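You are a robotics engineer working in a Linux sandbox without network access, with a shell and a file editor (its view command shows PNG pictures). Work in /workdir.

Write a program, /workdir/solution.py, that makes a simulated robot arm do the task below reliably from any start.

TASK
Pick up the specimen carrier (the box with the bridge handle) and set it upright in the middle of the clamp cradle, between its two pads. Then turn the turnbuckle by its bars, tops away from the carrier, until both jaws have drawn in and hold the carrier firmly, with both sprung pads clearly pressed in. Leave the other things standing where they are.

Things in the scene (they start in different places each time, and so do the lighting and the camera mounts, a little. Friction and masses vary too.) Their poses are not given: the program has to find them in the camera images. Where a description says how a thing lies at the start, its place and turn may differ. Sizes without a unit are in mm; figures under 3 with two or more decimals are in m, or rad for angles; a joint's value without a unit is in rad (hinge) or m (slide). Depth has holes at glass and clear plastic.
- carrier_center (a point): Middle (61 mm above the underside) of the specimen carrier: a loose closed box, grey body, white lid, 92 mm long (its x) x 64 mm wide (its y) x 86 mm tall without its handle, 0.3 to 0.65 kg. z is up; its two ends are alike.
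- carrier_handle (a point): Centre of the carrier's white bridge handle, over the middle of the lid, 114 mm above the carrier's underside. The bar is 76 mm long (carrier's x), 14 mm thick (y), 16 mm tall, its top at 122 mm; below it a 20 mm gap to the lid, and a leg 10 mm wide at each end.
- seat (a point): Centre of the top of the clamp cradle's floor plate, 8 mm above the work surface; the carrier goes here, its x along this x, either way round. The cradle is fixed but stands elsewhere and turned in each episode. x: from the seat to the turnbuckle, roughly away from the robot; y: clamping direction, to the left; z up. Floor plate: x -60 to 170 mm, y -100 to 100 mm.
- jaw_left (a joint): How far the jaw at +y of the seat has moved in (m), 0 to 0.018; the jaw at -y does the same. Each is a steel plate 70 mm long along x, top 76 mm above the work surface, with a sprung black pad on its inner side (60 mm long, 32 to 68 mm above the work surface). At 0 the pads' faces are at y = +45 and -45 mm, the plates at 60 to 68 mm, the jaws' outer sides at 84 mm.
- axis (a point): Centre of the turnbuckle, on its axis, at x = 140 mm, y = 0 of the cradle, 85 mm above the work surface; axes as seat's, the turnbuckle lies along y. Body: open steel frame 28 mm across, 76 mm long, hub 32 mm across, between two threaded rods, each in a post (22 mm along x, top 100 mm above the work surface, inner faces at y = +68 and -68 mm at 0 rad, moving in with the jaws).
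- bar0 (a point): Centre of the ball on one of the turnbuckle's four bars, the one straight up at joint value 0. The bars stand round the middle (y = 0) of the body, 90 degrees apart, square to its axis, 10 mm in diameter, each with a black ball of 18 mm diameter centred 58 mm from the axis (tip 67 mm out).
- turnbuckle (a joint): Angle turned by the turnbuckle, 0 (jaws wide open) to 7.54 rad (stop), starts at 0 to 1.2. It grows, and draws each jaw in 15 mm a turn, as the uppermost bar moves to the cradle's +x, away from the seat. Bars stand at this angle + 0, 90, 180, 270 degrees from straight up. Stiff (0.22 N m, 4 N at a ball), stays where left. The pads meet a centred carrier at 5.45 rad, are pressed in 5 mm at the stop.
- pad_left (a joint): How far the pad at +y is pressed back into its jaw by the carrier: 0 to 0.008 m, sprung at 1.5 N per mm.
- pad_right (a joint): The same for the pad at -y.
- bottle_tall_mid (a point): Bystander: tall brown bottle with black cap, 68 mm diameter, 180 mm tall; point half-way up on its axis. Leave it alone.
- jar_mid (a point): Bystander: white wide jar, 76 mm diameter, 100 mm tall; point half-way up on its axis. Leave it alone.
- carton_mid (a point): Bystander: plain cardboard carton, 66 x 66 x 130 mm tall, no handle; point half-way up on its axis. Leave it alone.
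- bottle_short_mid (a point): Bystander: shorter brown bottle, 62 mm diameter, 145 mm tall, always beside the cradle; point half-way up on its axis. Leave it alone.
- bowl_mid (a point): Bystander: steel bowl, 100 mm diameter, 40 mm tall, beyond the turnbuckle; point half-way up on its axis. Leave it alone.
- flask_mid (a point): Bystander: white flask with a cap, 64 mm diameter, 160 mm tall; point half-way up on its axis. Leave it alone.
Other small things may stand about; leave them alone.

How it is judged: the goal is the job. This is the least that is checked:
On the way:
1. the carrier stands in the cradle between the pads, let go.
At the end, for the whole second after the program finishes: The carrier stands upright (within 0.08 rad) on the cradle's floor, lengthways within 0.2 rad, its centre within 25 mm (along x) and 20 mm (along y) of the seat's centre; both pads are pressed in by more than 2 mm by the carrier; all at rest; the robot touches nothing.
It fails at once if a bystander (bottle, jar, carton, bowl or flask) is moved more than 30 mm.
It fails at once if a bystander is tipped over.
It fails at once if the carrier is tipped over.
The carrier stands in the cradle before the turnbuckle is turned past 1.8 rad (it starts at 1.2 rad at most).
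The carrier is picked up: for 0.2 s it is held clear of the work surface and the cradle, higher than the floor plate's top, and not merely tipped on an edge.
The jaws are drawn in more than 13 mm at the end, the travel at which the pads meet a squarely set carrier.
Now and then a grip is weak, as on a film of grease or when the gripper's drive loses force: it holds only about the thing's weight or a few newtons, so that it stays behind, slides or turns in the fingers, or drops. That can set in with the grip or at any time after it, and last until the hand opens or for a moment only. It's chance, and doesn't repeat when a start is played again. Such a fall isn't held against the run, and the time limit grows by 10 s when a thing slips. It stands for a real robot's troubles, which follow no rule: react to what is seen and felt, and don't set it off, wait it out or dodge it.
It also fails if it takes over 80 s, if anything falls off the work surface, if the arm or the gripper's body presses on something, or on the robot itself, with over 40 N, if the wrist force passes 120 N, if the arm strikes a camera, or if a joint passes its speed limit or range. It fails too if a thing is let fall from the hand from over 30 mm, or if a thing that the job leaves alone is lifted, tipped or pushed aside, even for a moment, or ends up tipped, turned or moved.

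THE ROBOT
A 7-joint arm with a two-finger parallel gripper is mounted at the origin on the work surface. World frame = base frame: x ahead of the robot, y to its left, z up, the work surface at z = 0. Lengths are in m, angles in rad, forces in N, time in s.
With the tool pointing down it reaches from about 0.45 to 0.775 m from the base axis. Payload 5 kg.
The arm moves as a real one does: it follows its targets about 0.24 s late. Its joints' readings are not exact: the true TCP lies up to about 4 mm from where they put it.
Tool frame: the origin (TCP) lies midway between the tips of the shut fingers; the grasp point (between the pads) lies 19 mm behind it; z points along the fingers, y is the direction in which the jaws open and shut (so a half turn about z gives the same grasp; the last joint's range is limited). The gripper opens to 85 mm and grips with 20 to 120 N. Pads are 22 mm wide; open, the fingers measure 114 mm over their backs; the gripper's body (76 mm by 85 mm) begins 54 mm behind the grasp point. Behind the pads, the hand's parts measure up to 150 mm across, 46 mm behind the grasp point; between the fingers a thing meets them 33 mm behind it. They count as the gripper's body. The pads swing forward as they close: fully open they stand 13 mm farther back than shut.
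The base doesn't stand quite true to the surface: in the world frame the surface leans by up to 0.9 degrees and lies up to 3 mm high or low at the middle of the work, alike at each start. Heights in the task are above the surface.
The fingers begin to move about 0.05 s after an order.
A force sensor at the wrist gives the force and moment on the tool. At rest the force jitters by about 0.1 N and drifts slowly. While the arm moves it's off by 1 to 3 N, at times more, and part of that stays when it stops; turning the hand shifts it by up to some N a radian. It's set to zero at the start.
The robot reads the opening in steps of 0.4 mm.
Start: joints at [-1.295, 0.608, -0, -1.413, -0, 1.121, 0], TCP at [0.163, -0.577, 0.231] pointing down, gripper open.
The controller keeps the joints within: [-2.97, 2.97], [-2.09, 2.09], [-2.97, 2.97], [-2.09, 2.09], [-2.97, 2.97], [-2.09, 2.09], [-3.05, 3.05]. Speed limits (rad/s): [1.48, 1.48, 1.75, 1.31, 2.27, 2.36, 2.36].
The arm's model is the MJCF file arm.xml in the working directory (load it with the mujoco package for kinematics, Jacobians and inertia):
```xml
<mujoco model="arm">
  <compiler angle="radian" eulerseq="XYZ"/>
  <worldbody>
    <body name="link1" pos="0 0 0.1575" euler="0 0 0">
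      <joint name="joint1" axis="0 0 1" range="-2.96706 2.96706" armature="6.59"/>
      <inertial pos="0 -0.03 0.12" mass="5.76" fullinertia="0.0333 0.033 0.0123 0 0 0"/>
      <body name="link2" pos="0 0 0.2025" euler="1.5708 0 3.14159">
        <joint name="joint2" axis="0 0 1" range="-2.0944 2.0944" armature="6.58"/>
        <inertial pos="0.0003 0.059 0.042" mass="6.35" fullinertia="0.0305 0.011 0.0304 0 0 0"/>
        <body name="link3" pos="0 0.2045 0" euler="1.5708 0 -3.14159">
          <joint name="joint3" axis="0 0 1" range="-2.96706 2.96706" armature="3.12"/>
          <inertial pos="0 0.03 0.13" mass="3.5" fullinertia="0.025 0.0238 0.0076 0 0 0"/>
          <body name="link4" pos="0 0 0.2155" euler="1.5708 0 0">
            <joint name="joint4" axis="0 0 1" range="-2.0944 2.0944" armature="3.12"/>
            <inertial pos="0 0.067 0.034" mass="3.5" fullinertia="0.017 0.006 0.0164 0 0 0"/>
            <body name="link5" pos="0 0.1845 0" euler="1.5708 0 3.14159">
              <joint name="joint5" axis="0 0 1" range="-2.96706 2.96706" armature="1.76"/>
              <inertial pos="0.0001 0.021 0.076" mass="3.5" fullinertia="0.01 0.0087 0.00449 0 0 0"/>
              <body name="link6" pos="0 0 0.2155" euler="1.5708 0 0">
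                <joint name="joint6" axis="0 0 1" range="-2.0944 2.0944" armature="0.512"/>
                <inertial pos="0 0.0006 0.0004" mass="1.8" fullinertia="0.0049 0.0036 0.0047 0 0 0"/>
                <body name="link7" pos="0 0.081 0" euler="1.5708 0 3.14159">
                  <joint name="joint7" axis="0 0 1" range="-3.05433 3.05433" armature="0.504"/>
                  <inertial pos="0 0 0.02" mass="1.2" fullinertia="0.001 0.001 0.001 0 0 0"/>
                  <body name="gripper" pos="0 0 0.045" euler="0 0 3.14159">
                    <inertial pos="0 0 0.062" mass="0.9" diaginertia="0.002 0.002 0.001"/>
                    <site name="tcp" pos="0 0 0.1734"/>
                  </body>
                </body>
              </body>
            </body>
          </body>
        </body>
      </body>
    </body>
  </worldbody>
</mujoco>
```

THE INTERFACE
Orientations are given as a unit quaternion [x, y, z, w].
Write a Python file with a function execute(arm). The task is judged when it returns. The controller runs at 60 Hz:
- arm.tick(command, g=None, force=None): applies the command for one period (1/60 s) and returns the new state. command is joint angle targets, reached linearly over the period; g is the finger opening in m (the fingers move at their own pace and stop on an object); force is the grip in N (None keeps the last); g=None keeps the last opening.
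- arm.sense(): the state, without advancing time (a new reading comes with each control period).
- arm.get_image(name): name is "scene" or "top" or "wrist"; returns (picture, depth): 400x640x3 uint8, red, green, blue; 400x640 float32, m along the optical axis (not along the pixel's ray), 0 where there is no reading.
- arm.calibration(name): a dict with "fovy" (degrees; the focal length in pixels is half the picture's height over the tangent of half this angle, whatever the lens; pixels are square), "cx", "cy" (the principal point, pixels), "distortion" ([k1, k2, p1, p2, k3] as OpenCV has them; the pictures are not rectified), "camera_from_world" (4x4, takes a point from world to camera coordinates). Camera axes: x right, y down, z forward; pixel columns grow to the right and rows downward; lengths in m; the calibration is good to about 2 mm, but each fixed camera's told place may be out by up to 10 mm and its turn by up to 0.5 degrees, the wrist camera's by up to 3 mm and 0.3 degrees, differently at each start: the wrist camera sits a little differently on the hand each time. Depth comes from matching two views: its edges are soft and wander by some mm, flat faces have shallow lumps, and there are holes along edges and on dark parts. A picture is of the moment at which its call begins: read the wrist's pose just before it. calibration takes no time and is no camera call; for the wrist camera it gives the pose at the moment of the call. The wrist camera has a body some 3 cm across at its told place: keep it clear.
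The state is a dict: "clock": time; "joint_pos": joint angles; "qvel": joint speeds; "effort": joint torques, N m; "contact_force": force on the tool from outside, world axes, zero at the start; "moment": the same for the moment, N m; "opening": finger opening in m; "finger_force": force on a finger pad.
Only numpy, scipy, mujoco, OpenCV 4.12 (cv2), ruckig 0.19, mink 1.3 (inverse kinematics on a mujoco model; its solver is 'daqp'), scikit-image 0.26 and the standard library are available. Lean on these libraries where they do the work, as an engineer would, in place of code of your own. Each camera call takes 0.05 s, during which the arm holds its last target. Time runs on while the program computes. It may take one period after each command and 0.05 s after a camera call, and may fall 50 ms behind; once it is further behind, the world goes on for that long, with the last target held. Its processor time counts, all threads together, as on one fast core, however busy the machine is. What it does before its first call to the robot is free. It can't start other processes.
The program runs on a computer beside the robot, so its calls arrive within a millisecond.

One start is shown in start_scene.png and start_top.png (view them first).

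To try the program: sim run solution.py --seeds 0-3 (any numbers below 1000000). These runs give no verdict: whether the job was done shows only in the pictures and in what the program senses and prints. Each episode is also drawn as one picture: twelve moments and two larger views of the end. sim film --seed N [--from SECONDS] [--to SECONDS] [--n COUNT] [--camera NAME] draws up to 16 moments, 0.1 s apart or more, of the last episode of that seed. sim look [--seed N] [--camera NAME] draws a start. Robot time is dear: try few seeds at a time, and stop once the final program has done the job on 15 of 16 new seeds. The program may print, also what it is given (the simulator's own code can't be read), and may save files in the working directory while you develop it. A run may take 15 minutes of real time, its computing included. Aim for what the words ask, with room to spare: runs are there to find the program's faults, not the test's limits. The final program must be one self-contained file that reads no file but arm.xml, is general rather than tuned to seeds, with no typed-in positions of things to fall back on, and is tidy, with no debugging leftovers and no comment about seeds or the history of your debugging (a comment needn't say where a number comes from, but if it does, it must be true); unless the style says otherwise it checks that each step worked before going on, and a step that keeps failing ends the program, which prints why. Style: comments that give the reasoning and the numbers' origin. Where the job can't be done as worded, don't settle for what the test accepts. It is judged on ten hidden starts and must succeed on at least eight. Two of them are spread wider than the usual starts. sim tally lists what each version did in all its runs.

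View /workdir/start_scene.png

View /workdir/start_top.png

```bash
cd /workdir; ls -la; sim --help; sim run --help; sim look --help; nproc; python -V
```

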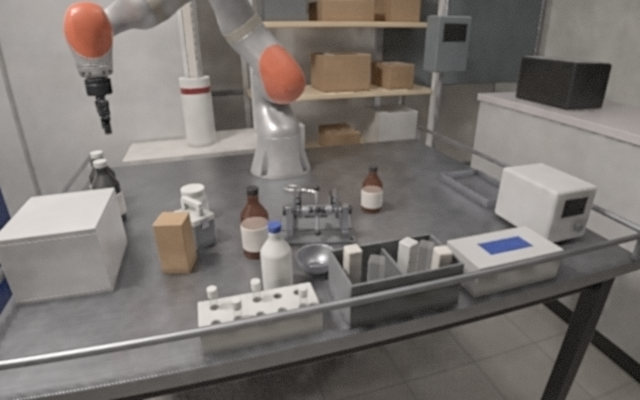

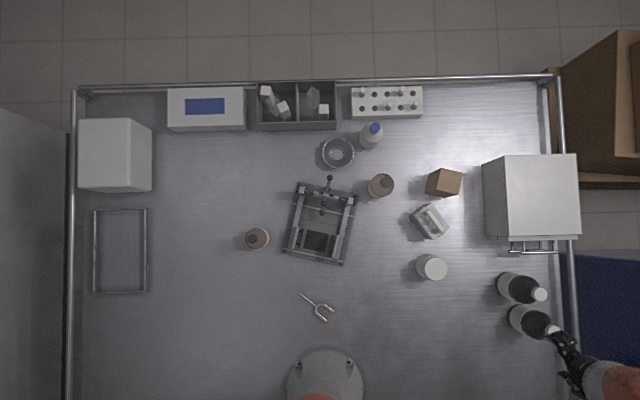

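```text
total 648
drwxr-xr-x  3 agent agent   4096 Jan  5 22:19 .
drwxr-xr-x 23 root  root    4096 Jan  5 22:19 ..
-rw-r--r--  1 agent agent   2247 Jan  1  1970 arm.xml
drwxr-xr-x  2 agent agent   4096 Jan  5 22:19 pics
-rw-r--r--  1 agent agent 315731 Jan  1  1970 start_scene.png
-rw-r--r--  1 agent agent 324100 Jan  1  1970 start_top.png
usage: sim [-h] {run,look,film,tally} ...

positional arguments:
  {run,look,film,tally}

options:
  -h, --help            show this help message and exit
usage: sim run [-h] [--seeds SEEDS] [--film] program

positional arguments:
  program

options:
  -h, --help     show this help message and exit
  --seeds SEEDS
  --film
usage: sim look [-h] [--seed SEED] [--camera CAMERA]

options:
  -h, --help       show this help message and exit
  --seed SEED
  --camera CAMERA
4
Python 3.13.15
```

```bash
cd /workdir; for s in 1 2 3 4 5 6; do sim look --seed $s --camera top; done; sim look --seed 1 --camera wrist; sim look --seed 1; sim film --help; ls pics; python -c "import matplotlib; print(matplotlib.__version__)"
```

```text
picture: /workdir/pics/look_1.png
picture: /workdir/pics/look_2.png
picture: /workdir/pics/look_3.png
picture: /workdir/pics/look_4.png
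picture: /workdir/pics/look_5.png
picture: /workdir/pics/look_6.png
picture: /workdir/pics/look_7.png
picture: /workdir/pics/look_8.png
usage: sim film [-h] [--seed SEED] [--from START] [--to STOP] [--n N]
                [--camera CAMERA]

options:
  -h, --help       show this help message and exit
  --seed SEED
  --from START
  --to STOP
  --n N
  --camera CAMERA
look_1.png
look_2.png
look_3.png
look_4.png
look_5.png
look_6.png
look_7.png
look_8.png
Traceback (most recent call last):
  File "<string>", line 1, in <module>
    import matplotlib; print(matplotlib.__version__)
    ^^^^^^^^^^^^^^^^^
ModuleNotFoundError: No module named 'matplotlib'
```

```bash
cd /workdir; python -c "
import cv2,numpy as np
im=[cv2.imread(f'pics/look_{i}.png') for i in range(1,9)]
print([i.shape for i in im])
im=[cv2.resize(i,(640,400)) for i in im]
cv2.imwrite('pics/m.png',np.vstack([np.hstack(im[i:i+2]) for i in range(0,8,2)]))"
```

View /workdir/pics/m.png

```text
[(400, 640, 3), (400, 640, 3), (400, 640, 3), (400, 640, 3), (400, 640, 3), (400, 640, 3), (400, 640, 3), (400, 640, 3)]
```

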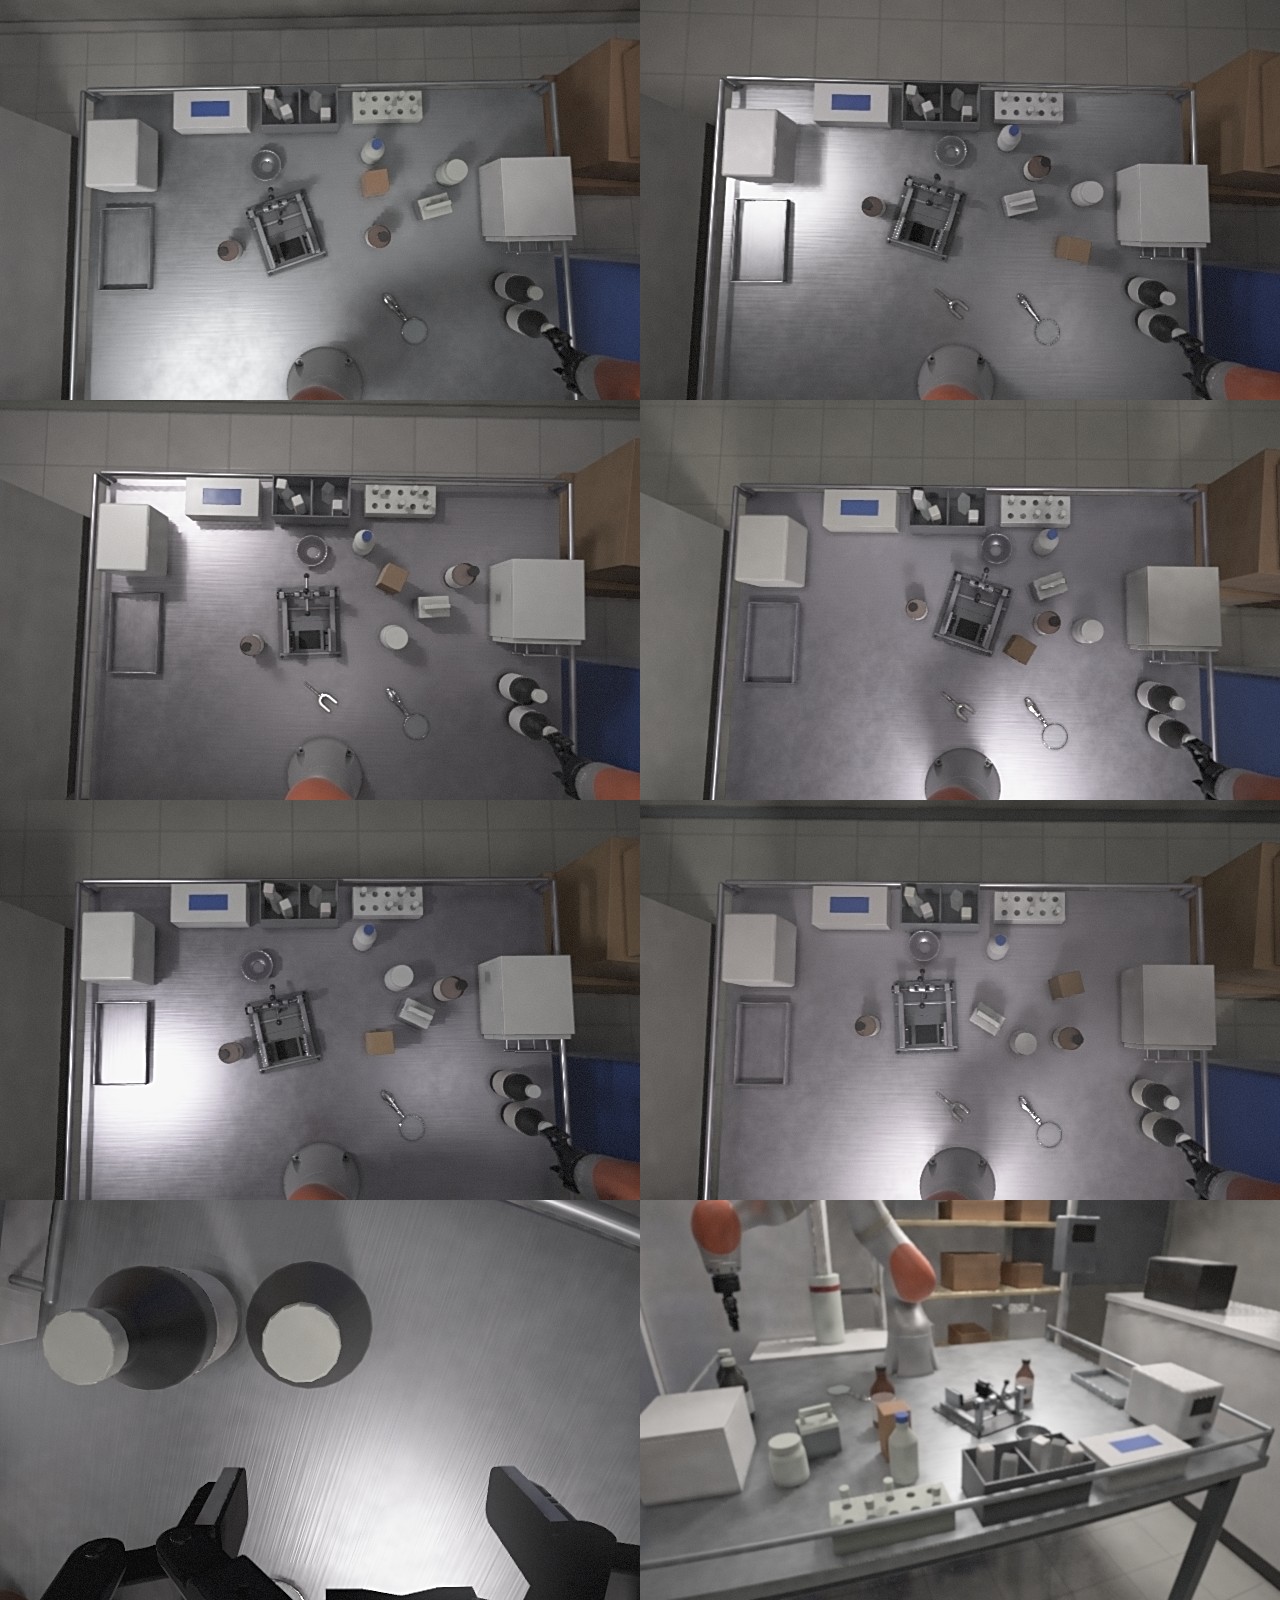

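```bash
cd /workdir; mkdir -p data; cat > probe0.py <<'E'
import numpy as np, pickle, time, mujoco
def execute(arm):
    d={'state':arm.sense()}
    for n in ('top','scene','wrist'):
        c=arm.calibration(n); d[n]=(*arm.get_image(n),c); print(n,c)
    m=mujoco.MjModel.from_xml_path('arm.xml'); da=mujoco.MjData(m); da.qpos[:]=d['state']['joint_pos']; mujoco.mj_forward(m,da)
    T=np.eye(4);T[:3,:3]=da.site_xmat[0].reshape(3,3);T[:3,3]=da.site_xpos[0]
    np.set_printoptions(precision=4,suppress=True)
    print(T); print(np.linalg.inv(T)@np.linalg.inv(d['wrist'][2]['camera_from_world']))
    for n in ('top','scene'): print(np.linalg.inv(d[n][2]['camera_from_world']))
    print(d['state'])
    pickle.dump(d,open(f'data/p0_{time.time_ns()}.pkl','wb'))
E
sim run probe0.py --seeds 0; ls data
```

```text
seed 0: ran (1.45 s)
  peaks (forces smoothed over 0.04 s; joint_speed as a share of its limit): {'wrist_N': 0.03, 'joint_speed': 0.0}
  printed:
    top {'fovy': 54.26426243733707, 'cx': 321.2966611207396, 'cy': 199.4582472099934, 'distortion': array([0.0046487, 0.       , 0.       , 0.       , 0.       ]), 'camera_from_world': array([[-0.01021638, -0.99993509, -0.0050449 , -0.00243204],
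           [-0.99787367,  0.01051985, -0.06432312,  0.58358425],
           [ 0.06437202,  0.00437702, -0.99791637,  1.21433813],
           [ 0.        ,  0.        ,  0.        ,  1.        ]])}
    scene {'fovy': 54.627726062054535, 'cx': 317.97878634037966, 'cy': 198.69533790873453, 'distortion': array([-0.0835385,  0.       ,  0.       ,  0.       ,  0.       ]), 'camera_from_world': array([[ 0.28922867,  0.95720837,  0.00994589, -0.16932137],
           [ 0.4062696 , -0.11333677, -0.90669718, -0.12881127],
           [-0.86677089,  0.26628353, -0.42166491,  1.56752731],
           [ 0.        ,  0.        ,  0.        ,  1.        ]])}
    wrist {'fovy': 52.03867344920471, 'cx': 323.1788110989373, 'cy': 196.29960098997242, 'distortion': array([-0.07738618,  0.        ,  0.        ,  0.        ,  0.        ]), 'camera_from_world': array([[-9.62158517e-01, -2.72490318e-01,  1.23622722e-04,
             1.68257813e-02],
           [-2.61598143e-01,  9.23825238e-01,  2.79487641e-01,
             5.40163662e-01],
           [-7.62718819e-02,  2.68879075e-01, -9.60149282e-01,
             5.45819008e-01],
           [ 0.00000000e+00,  0.00000000e+00,  0.00000000e+00,
             1.00000000e+00]])}
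    [[ 0.2723 -0.9622  0.      0.1634]
     [-0.9622 -0.2723  0.     -0.5773]
     [-0.     -0.     -1.      0.2313]
     [ 0.      0.      0.      1.    ]]
    [[ 0.0002 -0.9601 -0.2795  0.0712]
     [ 1.      0.0001  0.0002 -0.017 ]
     [-0.0001 -0.2795  0.9601 -0.1418]
     [ 0.      0.      0.      1.    ]]
    [[-0.0102 -0.9979  0.0644  0.5041]
     [-0.9999  0.0105  0.0044 -0.0139]
     [-0.005  -0.0643 -0.9979  1.2493]
     [ 0.      0.      0.      1.    ]]
    [[ 0.2892  0.4063 -0.8668  1.46  ]
     [ 0.9572 -0.1133  0.2663 -0.2699]
     [ 0.0099 -0.9067 -0.4217  0.5459]
     [ 0.      0.      0.      1.    ]]
    {'clock': 0.0, 'joint_pos': array([-1.295 ,  0.6078,  0.    , -1.4132, -0.    ,  1.1206,  0.    ]), 'qvel': array([-0.0006, -0.0004, -0.0007,  0.0002,  0.0002,  0.0011,  0.0001]), 'effort': array([  0.6427, -57.7154,  -0.1127,  24.0831,  -0.611 ,  -0.0307,
             0.0047]), 'contact_force': array([0., 0., 0.]), 'moment': array([-0.0016, -0.001 , -0.0024]), 'finger_force': 0.0, 'opening': 0.08549799999999999}
1 run
p0_1799187814784551110.pkl
```

```bash
cd /workdir; cat > vis.py <<'E'
import numpy as np, cv2, pickle, glob
def cloud(depth,c):
    f=200/np.tan(np.radians(c['fovy'])/2);K=np.array([[f,0,c['cx']],[0,f,c['cy']],[0,0,1]])
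    v,u=np.mgrid[:400,:640]; p=cv2.undistortPoints(np.c_[u.ravel(),v.ravel()].astype(np.float32)[:,None],K,np.array(c['distortion']))[:,0]
    P=np.c_[p,np.ones(len(p))]*depth.reshape(-1,1); T=np.linalg.inv(c['camera_from_world'])
    return P@T[:3,:3].T+T[:3,3], depth.ravel()>0
def ortho(P,col,x0,x1,y0,y1,res,zmax=.2):
    H,W=int((x1-x0)/res),int((y1-y0)/res)
    r=((x1-P[:,0])/res).astype(int);c=((y1-P[:,1])/res).astype(int);k=(r>=0)&(r<H)&(c>=0)&(c<W)
    o=np.argsort(P[k,2]);r,c,z,col=r[k][o],c[k][o],P[k,2][o],col[k][o]
    h=np.zeros((H,W,3),np.uint8);im=h.copy()
    h[r,c]=cv2.applyColorMap(np.clip((z+.01)/(zmax+.01)*255,0,255).astype(np.uint8)[:,None],cv2.COLORMAP_TURBO)[:,0]; im[r,c]=col[:,::-1]
    return h,im
E
python -c "
from vis import *
d=pickle.load(open(glob.glob('data/p0*')[0],'rb'))
rgb,dep,c=d['top'];P,k=cloud(dep,c)
h,im=ortho(P[k],rgb.reshape(-1,3)[k],.2,1,-.65,.5,.0035)
cv2.imwrite('pics/m.png',cv2.resize(np.vstack([h,im]),None,fx=3,fy=3,interpolation=0))"
```

View /workdir/pics/m.png

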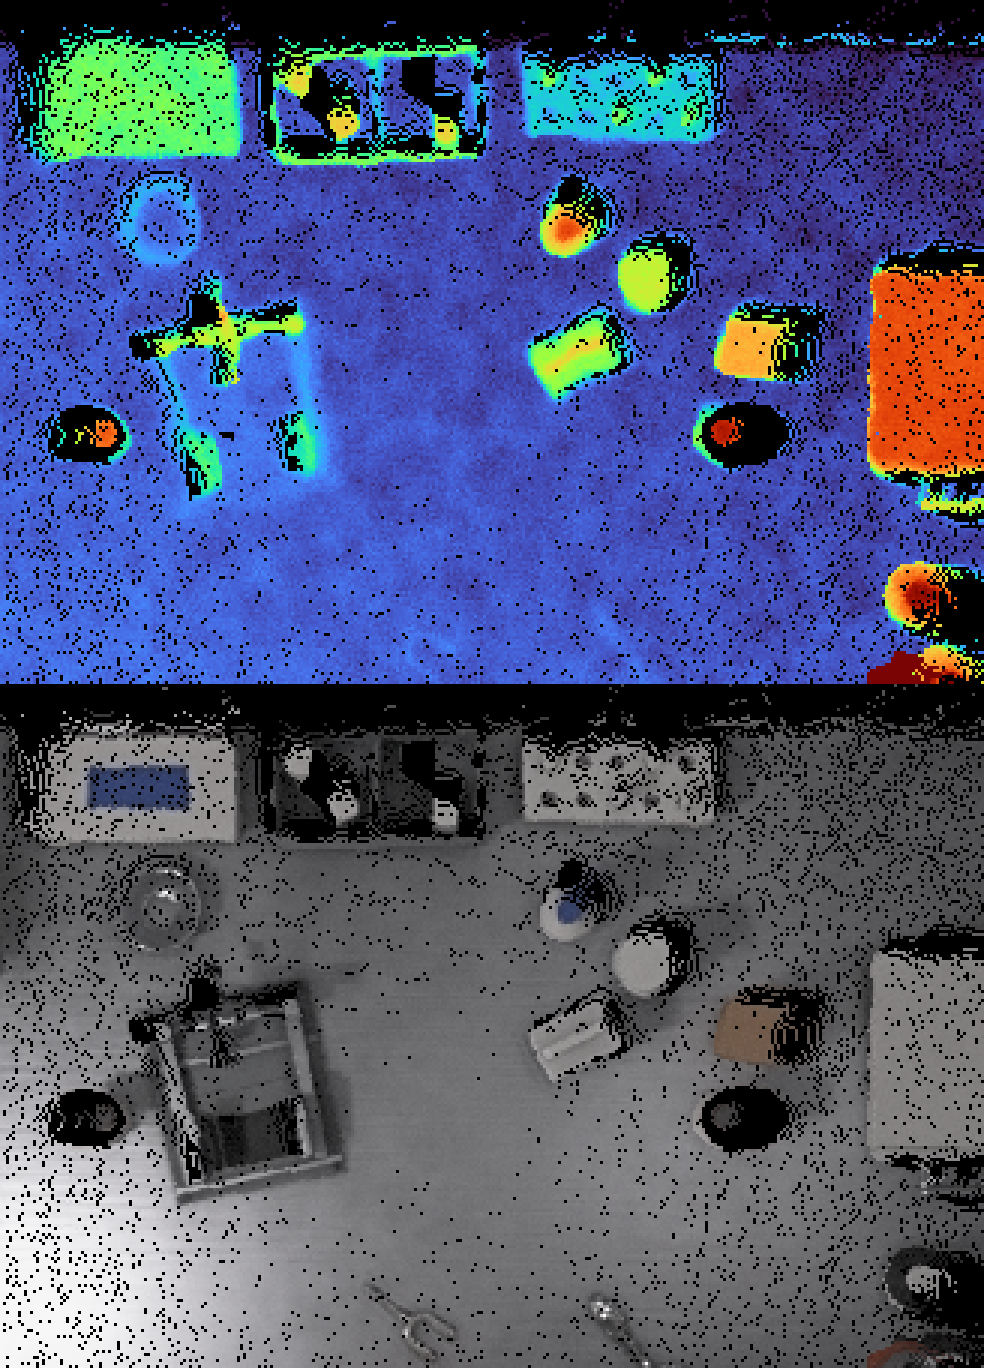

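```bash
cd /workdir; cat > probe1.py <<'E'
import numpy as np, pickle, time, mujoco, mink
m=mujoco.MjModel.from_xml_path('arm.xml')
def R(yaw):
    c,s=np.cos(yaw),np.sin(yaw); return np.array([[c,s,0],[s,-c,0],[0,0,-1.]])
def execute(arm):
    np.set_printoptions(precision=4,suppress=True)
    cfg=mink.Configuration(m); cfg.update(arm.sense()['joint_pos'])
    ft=mink.FrameTask('tcp','site',1,.5); pt=mink.PostureTask(m,np.array([0,0,.05,0,0,0,0])); pt.set_target(np.zeros(7))
    cur=np.array([.1634,-.5773,.2313,-1.295]); out=[];log=[]
    da=mujoco.MjData(m)
    def fk(q):
        da.qpos[:]=q; mujoco.mj_kinematics(m,da);T=np.eye(4);T[:3,:3]=da.site_xmat[0].reshape(3,3);T[:3,3]=da.site_xpos[0];return T
    def go(p,T,g=None):
        nonlocal cur
        p=np.array(p);n=int(T*60)
        for i in range(1,n+50):
            s=min(i/n,1);s=s**3*(10-15*s+6*s*s);x=cur+(p-cur)*s
            ft.set_target(mink.SE3.from_rotation_and_translation(mink.SO3.from_matrix(R(x[3])),x[:3]))
            for _ in range(2): cfg.integrate_inplace(mink.solve_ik(cfg,[ft,pt],1,'daqp',1e-6),1)
            st=arm.tick(cfg.q,g); log.append([st['clock'],*x[:3],*fk(st['joint_pos'])[:3,3],*st['contact_force'],st['opening'],st['finger_force']])
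        cur=p
        c=arm.calibration('wrist');out.append((*arm.get_image('wrist'),c,fk(st['joint_pos'])))
        print(np.array(log[-1]))
    go([.1634,-.5773,.33,-1.295],1)
    go([.56,-.174,.30,-.3],2.5)
    go([.56,-.174,.22,-.3],1)
    go([.52,.22,.30,.25],2)
    go([.52,.22,.22,.25],1)
    go([.58,.235,.18,.25],1,0)
    go([.58,.235,.18,.25],.1,0)
    go([.54,.22,.22,.25+1.57],2,.085)
    pickle.dump((out,np.array(log)),open('data/p1.pkl','wb'))
E
sim run probe1.py --seeds 0; python -c "
from vis import *
o,l=pickle.load(open('data/p1.pkl','rb'))
rows=[]
for rgb,dep,c,T in [o[i] for i in (2,3,4,5,7)]:
    P,k=cloud(dep,c); h=cv2.applyColorMap(np.clip((P[:,2]+.01)/.18*255,0,255).astype(np.uint8).reshape(400,640),cv2.COLORMAP_TURBO);h[dep==0]=0
    rows.append(np.hstack([rgb[...,::-1],h]));print(dep[dep>0].min())
cv2.imwrite('pics/m.png',np.vstack(rows))
a,b=o[5][1],o[6][1];k=(a>0)&(b>0);print(np.percentile(abs(a-b)[k],[50,90]))"
```

View /workdir/pics/m.png

```text
seed 0: ran (18.83 s)
  peaks (forces smoothed over 0.04 s; joint_speed as a share of its limit): {'wrist_N': 1.14, 'joint_speed': 0.6}
  printed:
    [ 1.8167  0.1634 -0.5773  0.33    0.1634 -0.5773  0.33    0.0424  0.1275
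     -0.1605  0.0855  0.    ]
    [ 5.1833  0.56   -0.174   0.3     0.56   -0.174   0.3    -1.3873 -0.2942
     -0.1414  0.0855  0.    ]
    [ 7.05    0.56   -0.174   0.22    0.56   -0.174   0.22   -1.3289 -0.1446
      0.0823  0.0855  0.    ]
    [ 9.9167  0.52    0.22    0.3     0.52    0.22    0.3    -1.571  -1.0609
     -0.0231  0.0855  0.    ]
    [11.7833  0.52    0.22    0.22    0.52    0.22    0.22   -1.7121 -0.932
     -0.1388  0.0855  0.    ]
    [13.65    0.58    0.235   0.18    0.58    0.235   0.18   -1.7318 -0.9133
      0.0648  0.      0.    ]
    [14.6167  0.58    0.235   0.18    0.58    0.235   0.18   -1.7013 -1.001
      0.1167  0.      0.    ]
    [17.4833  0.54    0.22    0.22    0.54    0.22    0.22   -0.477  -2.5334
     -0.188   0.0851  0.    ]
seed 0 drawn, picture: /workdir/pics/film_2_0.png
1 run
0.069523826
0.068575524
0.06921679
0.070381306
0.06917265
[0.00074896 0.00198074]
```

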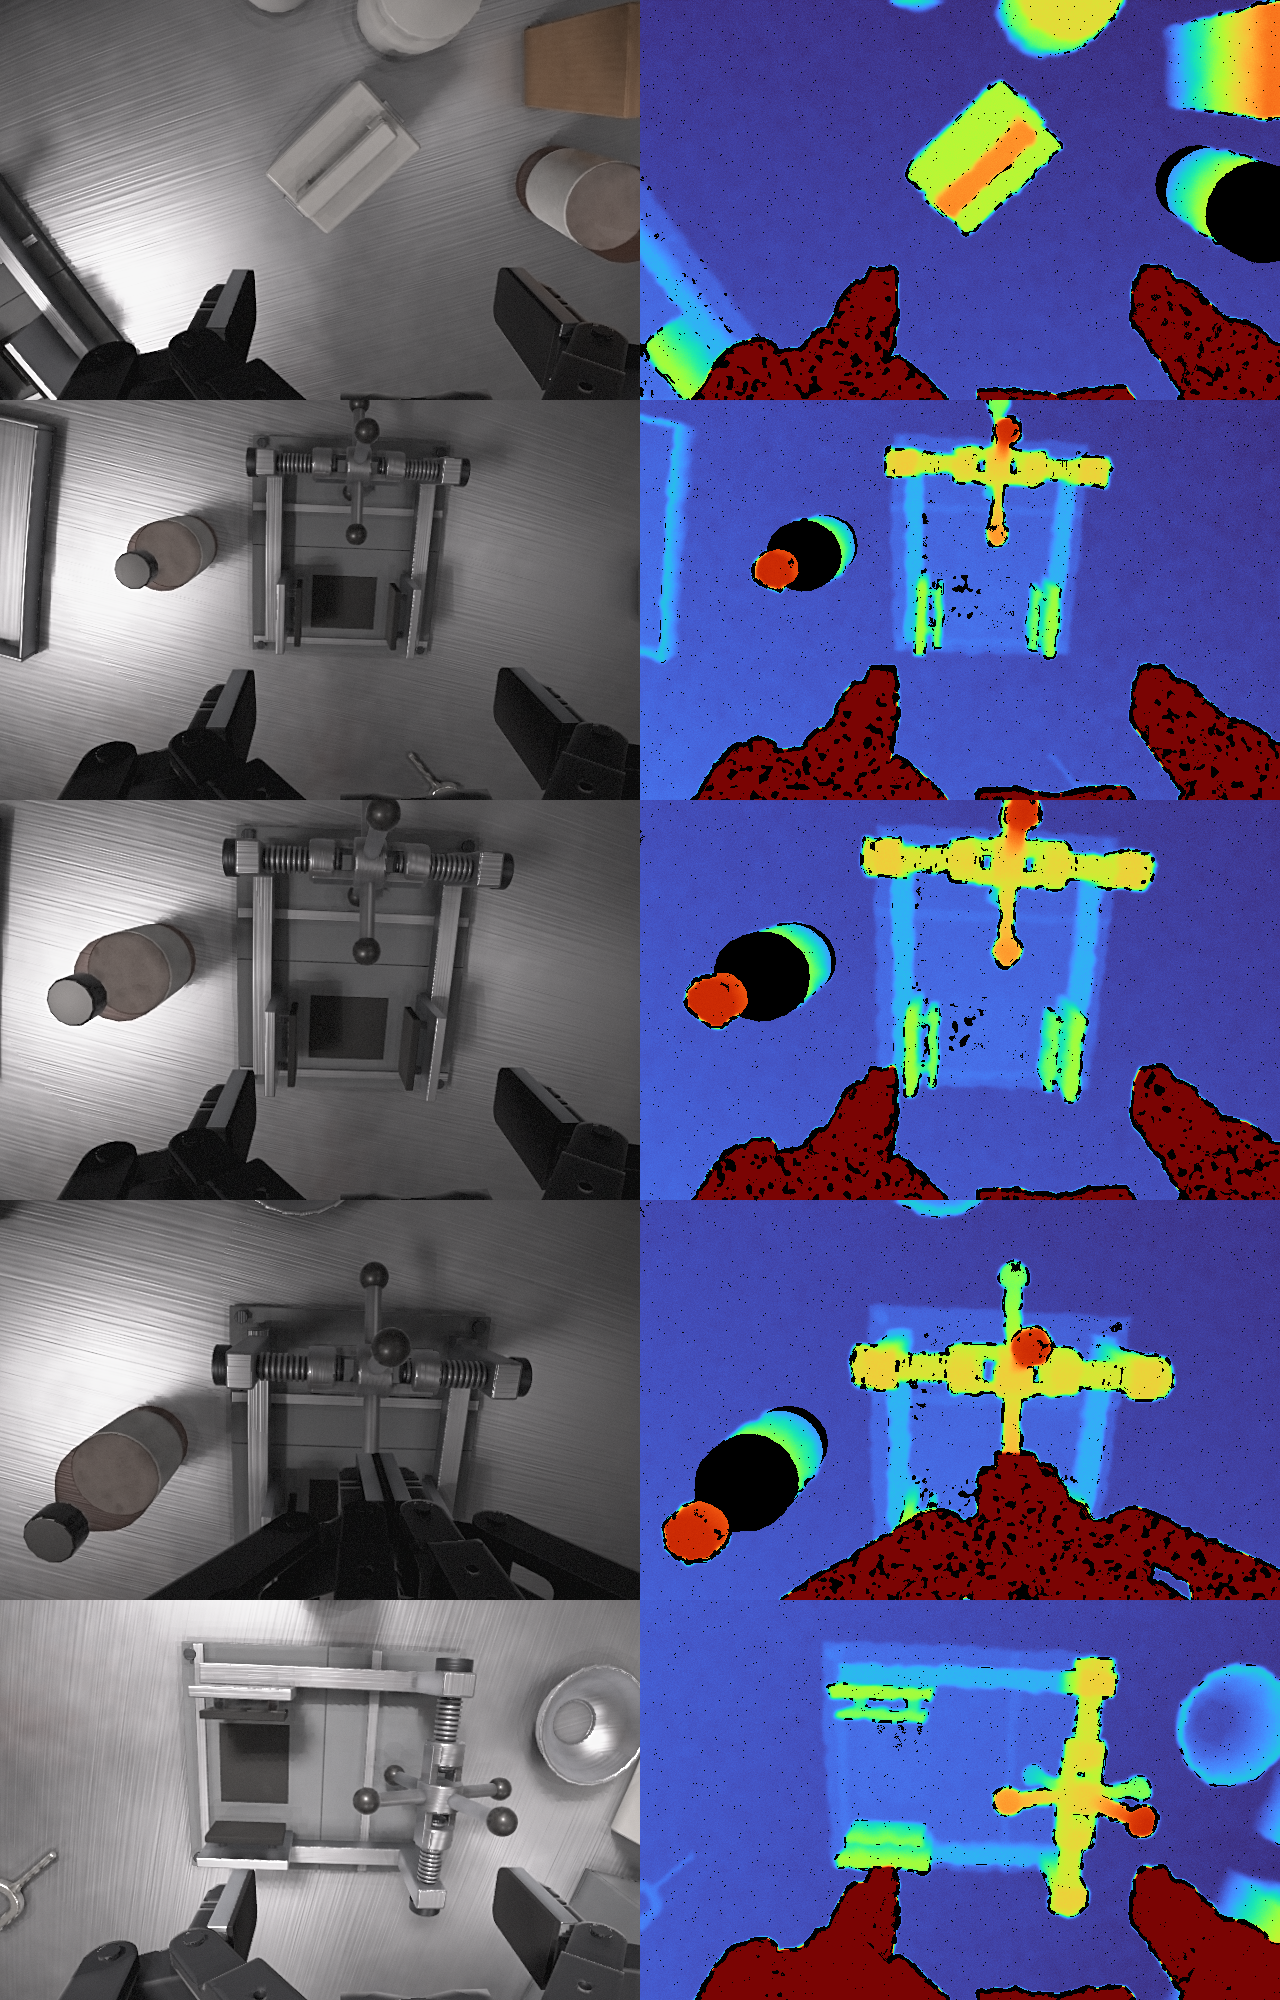

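```bash
cd /workdir; cat > proto.py <<'E'
from vis import *
from scipy.optimize import least_squares
np.set_printoptions(precision=4,suppress=True,linewidth=150)
o,l=pickle.load(open('data/p1.pkl','rb'))
def box(p,c,h):
    q=abs(p-c)-h; return np.linalg.norm(np.maximum(q,0),axis=1)+np.minimum(q.max(1),0)
def bars(p,th):
    x,z=p[:,0]-.14,p[:,2]-.085;r=np.hypot(x,z);a=(np.arctan2(x,z)-th+np.pi/4)%(np.pi/2)-np.pi/4
    u,w=r*np.cos(a),np.hypot(r*np.sin(a),p[:,1])
    return np.minimum(np.hypot(u-.058,w)-.009,np.hypot(np.maximum(u-.058,0),w)-.005)
def cr(p,th):
    j=th*.015/2/np.pi;q=p.copy();q[:,1]=abs(q[:,1])+j;r=np.hypot(p[:,0]-.14,p[:,2]-.085)
    return np.min([box(q,[0,.064,.05],[.035,.004,.026]),box(q,[0,.048,.05],[.03,.003,.018]),box(q,[.14,.076,.06],[.011,.008,.04]),bars(p,th),np.maximum(r-.014,abs(p[:,1])-.038),np.maximum(r-.008,abs(p[:,1])-.09)],0)
def loc(P,x):
    c,s=np.cos(x[3]),np.sin(x[3]);return (P-x[:3])@np.array([[c,-s,0],[s,c,0],[0,0,1]])
ims=[]
for i,(rgb,dep,c,T) in enumerate(o):
    M=np.linalg.inv(T)@np.linalg.inv(c['camera_from_world']);print(i,M[:3,3],M[:3,2])
    P,k=cloud(dep,c);col=rgb.reshape(-1,3)[k];P=P[k]
    Q=P[abs(P[:,2])<.02][::20];A=np.c_[Q[:,:2]-[.55,0],np.ones(len(Q))]
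    pl=least_squares(lambda a:A@a-Q[:,2],[0,0,0],loss='cauchy',f_scale=.001).x;print('  plane',pl)
    F=(P-T[:3,3])@T[:3,:3];F=F[(F[:,2]<.01)&(F[:,2]>-.03)&(abs(F[:,0])<.025)&(abs(F[:,1])<.07)]
    print('  finger',np.percentile(F,[2,50,98],axis=0).T.ravel())
    if i<3: continue
    n=np.array([-pl[0],-pl[1],1]);n/=np.linalg.norm(n);ex=np.cross([0,1,0],n);ex/=np.linalg.norm(ex);R=np.c_[ex,np.cross(n,ex),n]
    P=(P-[0,0,pl[2]-.55*pl[0]])@R
    x=np.array([.472,.208,0,.2,.3])
    for g in (.02,.01,.005):
        L=loc(P,x);k=(L[:,2]>.05)&(cr(L,x[4])<g);S=P[k][::3]
        r=least_squares(lambda x:cr(loc(S,x),x[4]),x,loss='soft_l1',f_scale=.001,x_scale=[1,1,1,10,20]);x=r.x
    print('  fit',x,len(S),np.median(abs(r.fun)))
    L=loc(P,x)
    if i in(4,5,7):
        k=L[:,2]<.158;h,im=ortho(L[k],col[k],-.07,.22,-.11,.11,.0005,.16)
        k&=abs(L[:,1])<.012;s,_=ortho(L[k][:,[0,2,1]]+[0,0,.08],col[k],-.07,.22,0,.16,.0005)
        ims.append(np.hstack([h,im,s]))
cv2.imwrite('pics/m.png',cv2.dilate(np.vstack(ims),np.ones((2,2))))
print(l[150:330:10,:10])
E
python proto.py
```

View /workdir/pics/m.png

```text
0 [ 0.0712 -0.017  -0.1418] [-0.2795  0.0002  0.9602]
  plane [-0.0135  0.0099  0.0035]
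  finger [-0.0178  0.0034  0.0103 -0.0569  0.0442  0.0605 -0.0297 -0.0231  0.0016]
1 [ 0.0712 -0.017  -0.1418] [-0.2795  0.0002  0.9602]
  plane [-0.0164  0.009   0.0022]
  finger [-0.0183  0.0024  0.0101 -0.0566  0.0443  0.0606 -0.0298 -0.0234 -0.0003]
2 [ 0.0712 -0.017  -0.1418] [-0.2795  0.0002  0.9602]
  plane [-0.0159  0.0086  0.002 ]
  finger [-0.0171  0.0028  0.0102 -0.0537  0.0444  0.0584 -0.0298 -0.0231 -0.0014]
3 [ 0.0712 -0.017  -0.1418] [-0.2795  0.0002  0.9602]
  plane [-0.0159  0.0075  0.0018]
  finger [-0.017   0.0027  0.0103 -0.0571  0.0443  0.0582 -0.0298 -0.0234  0.0001]
  fit [ 0.4622  0.2005 -0.0009  0.2079  0.3887] 3318 0.0009351410745629812
4 [ 0.0712 -0.017  -0.1418] [-0.2795  0.0002  0.9602]
  plane [-0.0159  0.0071  0.0018]
  finger [-0.0162  0.0025  0.0104 -0.0559  0.0442  0.0583 -0.0298 -0.0237  0.    ]
  fit [ 0.4622  0.2003 -0.0007  0.2086  0.3929] 5538 0.0007486034488683908
5 [ 0.0712 -0.017  -0.1418] [-0.2795  0.0002  0.9602]
  plane [-0.0163  0.0068  0.0018]
  finger [-0.0129  0.0083  0.0108 -0.0133  0.0004  0.0322 -0.0296 -0.0208  0.0021]
  fit [ 0.4625  0.1995 -0.0005  0.2122  0.3867] 4914 0.0007336422422865975
6 [ 0.0712 -0.017  -0.1418] [-0.2795  0.0002  0.9602]
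  plane [-0.0162  0.0066  0.0018]
  finger [-0.0116  0.0079  0.0105 -0.0114  0.0001  0.0313 -0.0297 -0.0197  0.0031]
  fit [ 0.4625  0.1999 -0.0005  0.2097  0.3894] 4884 0.0007186118874425908
7 [ 0.0712 -0.017  -0.1418] [-0.2795  0.0002  0.9602]
  plane [-0.0167  0.001   0.0032]
  finger [-0.0169  0.0027  0.0101 -0.0551  0.0441  0.0595 -0.0298 -0.0234 -0.0008]
  fit [ 0.4652  0.2    -0.0007  0.209   0.3905] 5778 0.0007222088489572402
[[ 2.5667  0.218  -0.5218  0.3259  0.1862 -0.5545  0.3283 -0.8483 -0.9888  0.5702]
 [ 2.7333  0.2546 -0.4845  0.3231  0.2105 -0.5305  0.3266  0.2236  0.5407 -2.1301]
 [ 2.9     0.2985 -0.4399  0.3198  0.2442 -0.4972  0.3241 -0.2668 -1.6624  0.7588]
 [ 3.0667  0.3468 -0.3908  0.3161  0.2856 -0.456   0.321  -1.0635  0.9588  0.4556]
 [ 3.2333  0.3962 -0.3406  0.3124  0.3321 -0.4095  0.3175  0.3717 -1.239  -0.7437]
 [ 3.4     0.4431 -0.2928  0.3088  0.3805 -0.3607  0.3138 -1.8973 -1.2778  1.1249]
 [ 3.5667  0.4844 -0.2508  0.3057  0.4273 -0.3129  0.3103 -0.4508 -2.2723 -0.4758]
 [ 3.7333  0.5175 -0.2172  0.3032  0.4697 -0.2693  0.3071 -0.7411  0.0863  0.3342]
 [ 3.9     0.5409 -0.1934  0.3014  0.5048 -0.2326  0.3044 -0.0495 -0.2374 -1.8086]
 [ 4.0667  0.5543 -0.1798  0.3004  0.531  -0.2049  0.3023 -0.4134 -0.2777  1.5286]
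 [ 4.2333  0.5594 -0.1746  0.3     0.5478 -0.1871  0.301  -0.5933 -0.6052  0.4234]
 [ 4.4     0.56   -0.174   0.3     0.5561 -0.1781  0.3003 -1.6137  0.4447 -0.2472]
 [ 4.5667  0.56   -0.174   0.3     0.559  -0.1751  0.3001 -0.8735 -0.0643 -0.2486]
 [ 4.7333  0.56   -0.174   0.3     0.5598 -0.1743  0.3    -1.2486 -0.388   0.1145]
 [ 4.9     0.56   -0.174   0.3     0.5599 -0.1741  0.3    -1.3411 -0.3115 -0.0274]
 [ 5.0667  0.56   -0.174   0.3     0.56   -0.174   0.3    -1.4254 -0.3608 -0.168 ]
 [ 5.2833  0.56   -0.174   0.2999  0.56   -0.174   0.3    -1.3663 -0.3284 -0.1038]
 [ 5.45    0.56   -0.174   0.2943  0.56   -0.174   0.2997 -1.5248 -0.434   0.391 ]]
```

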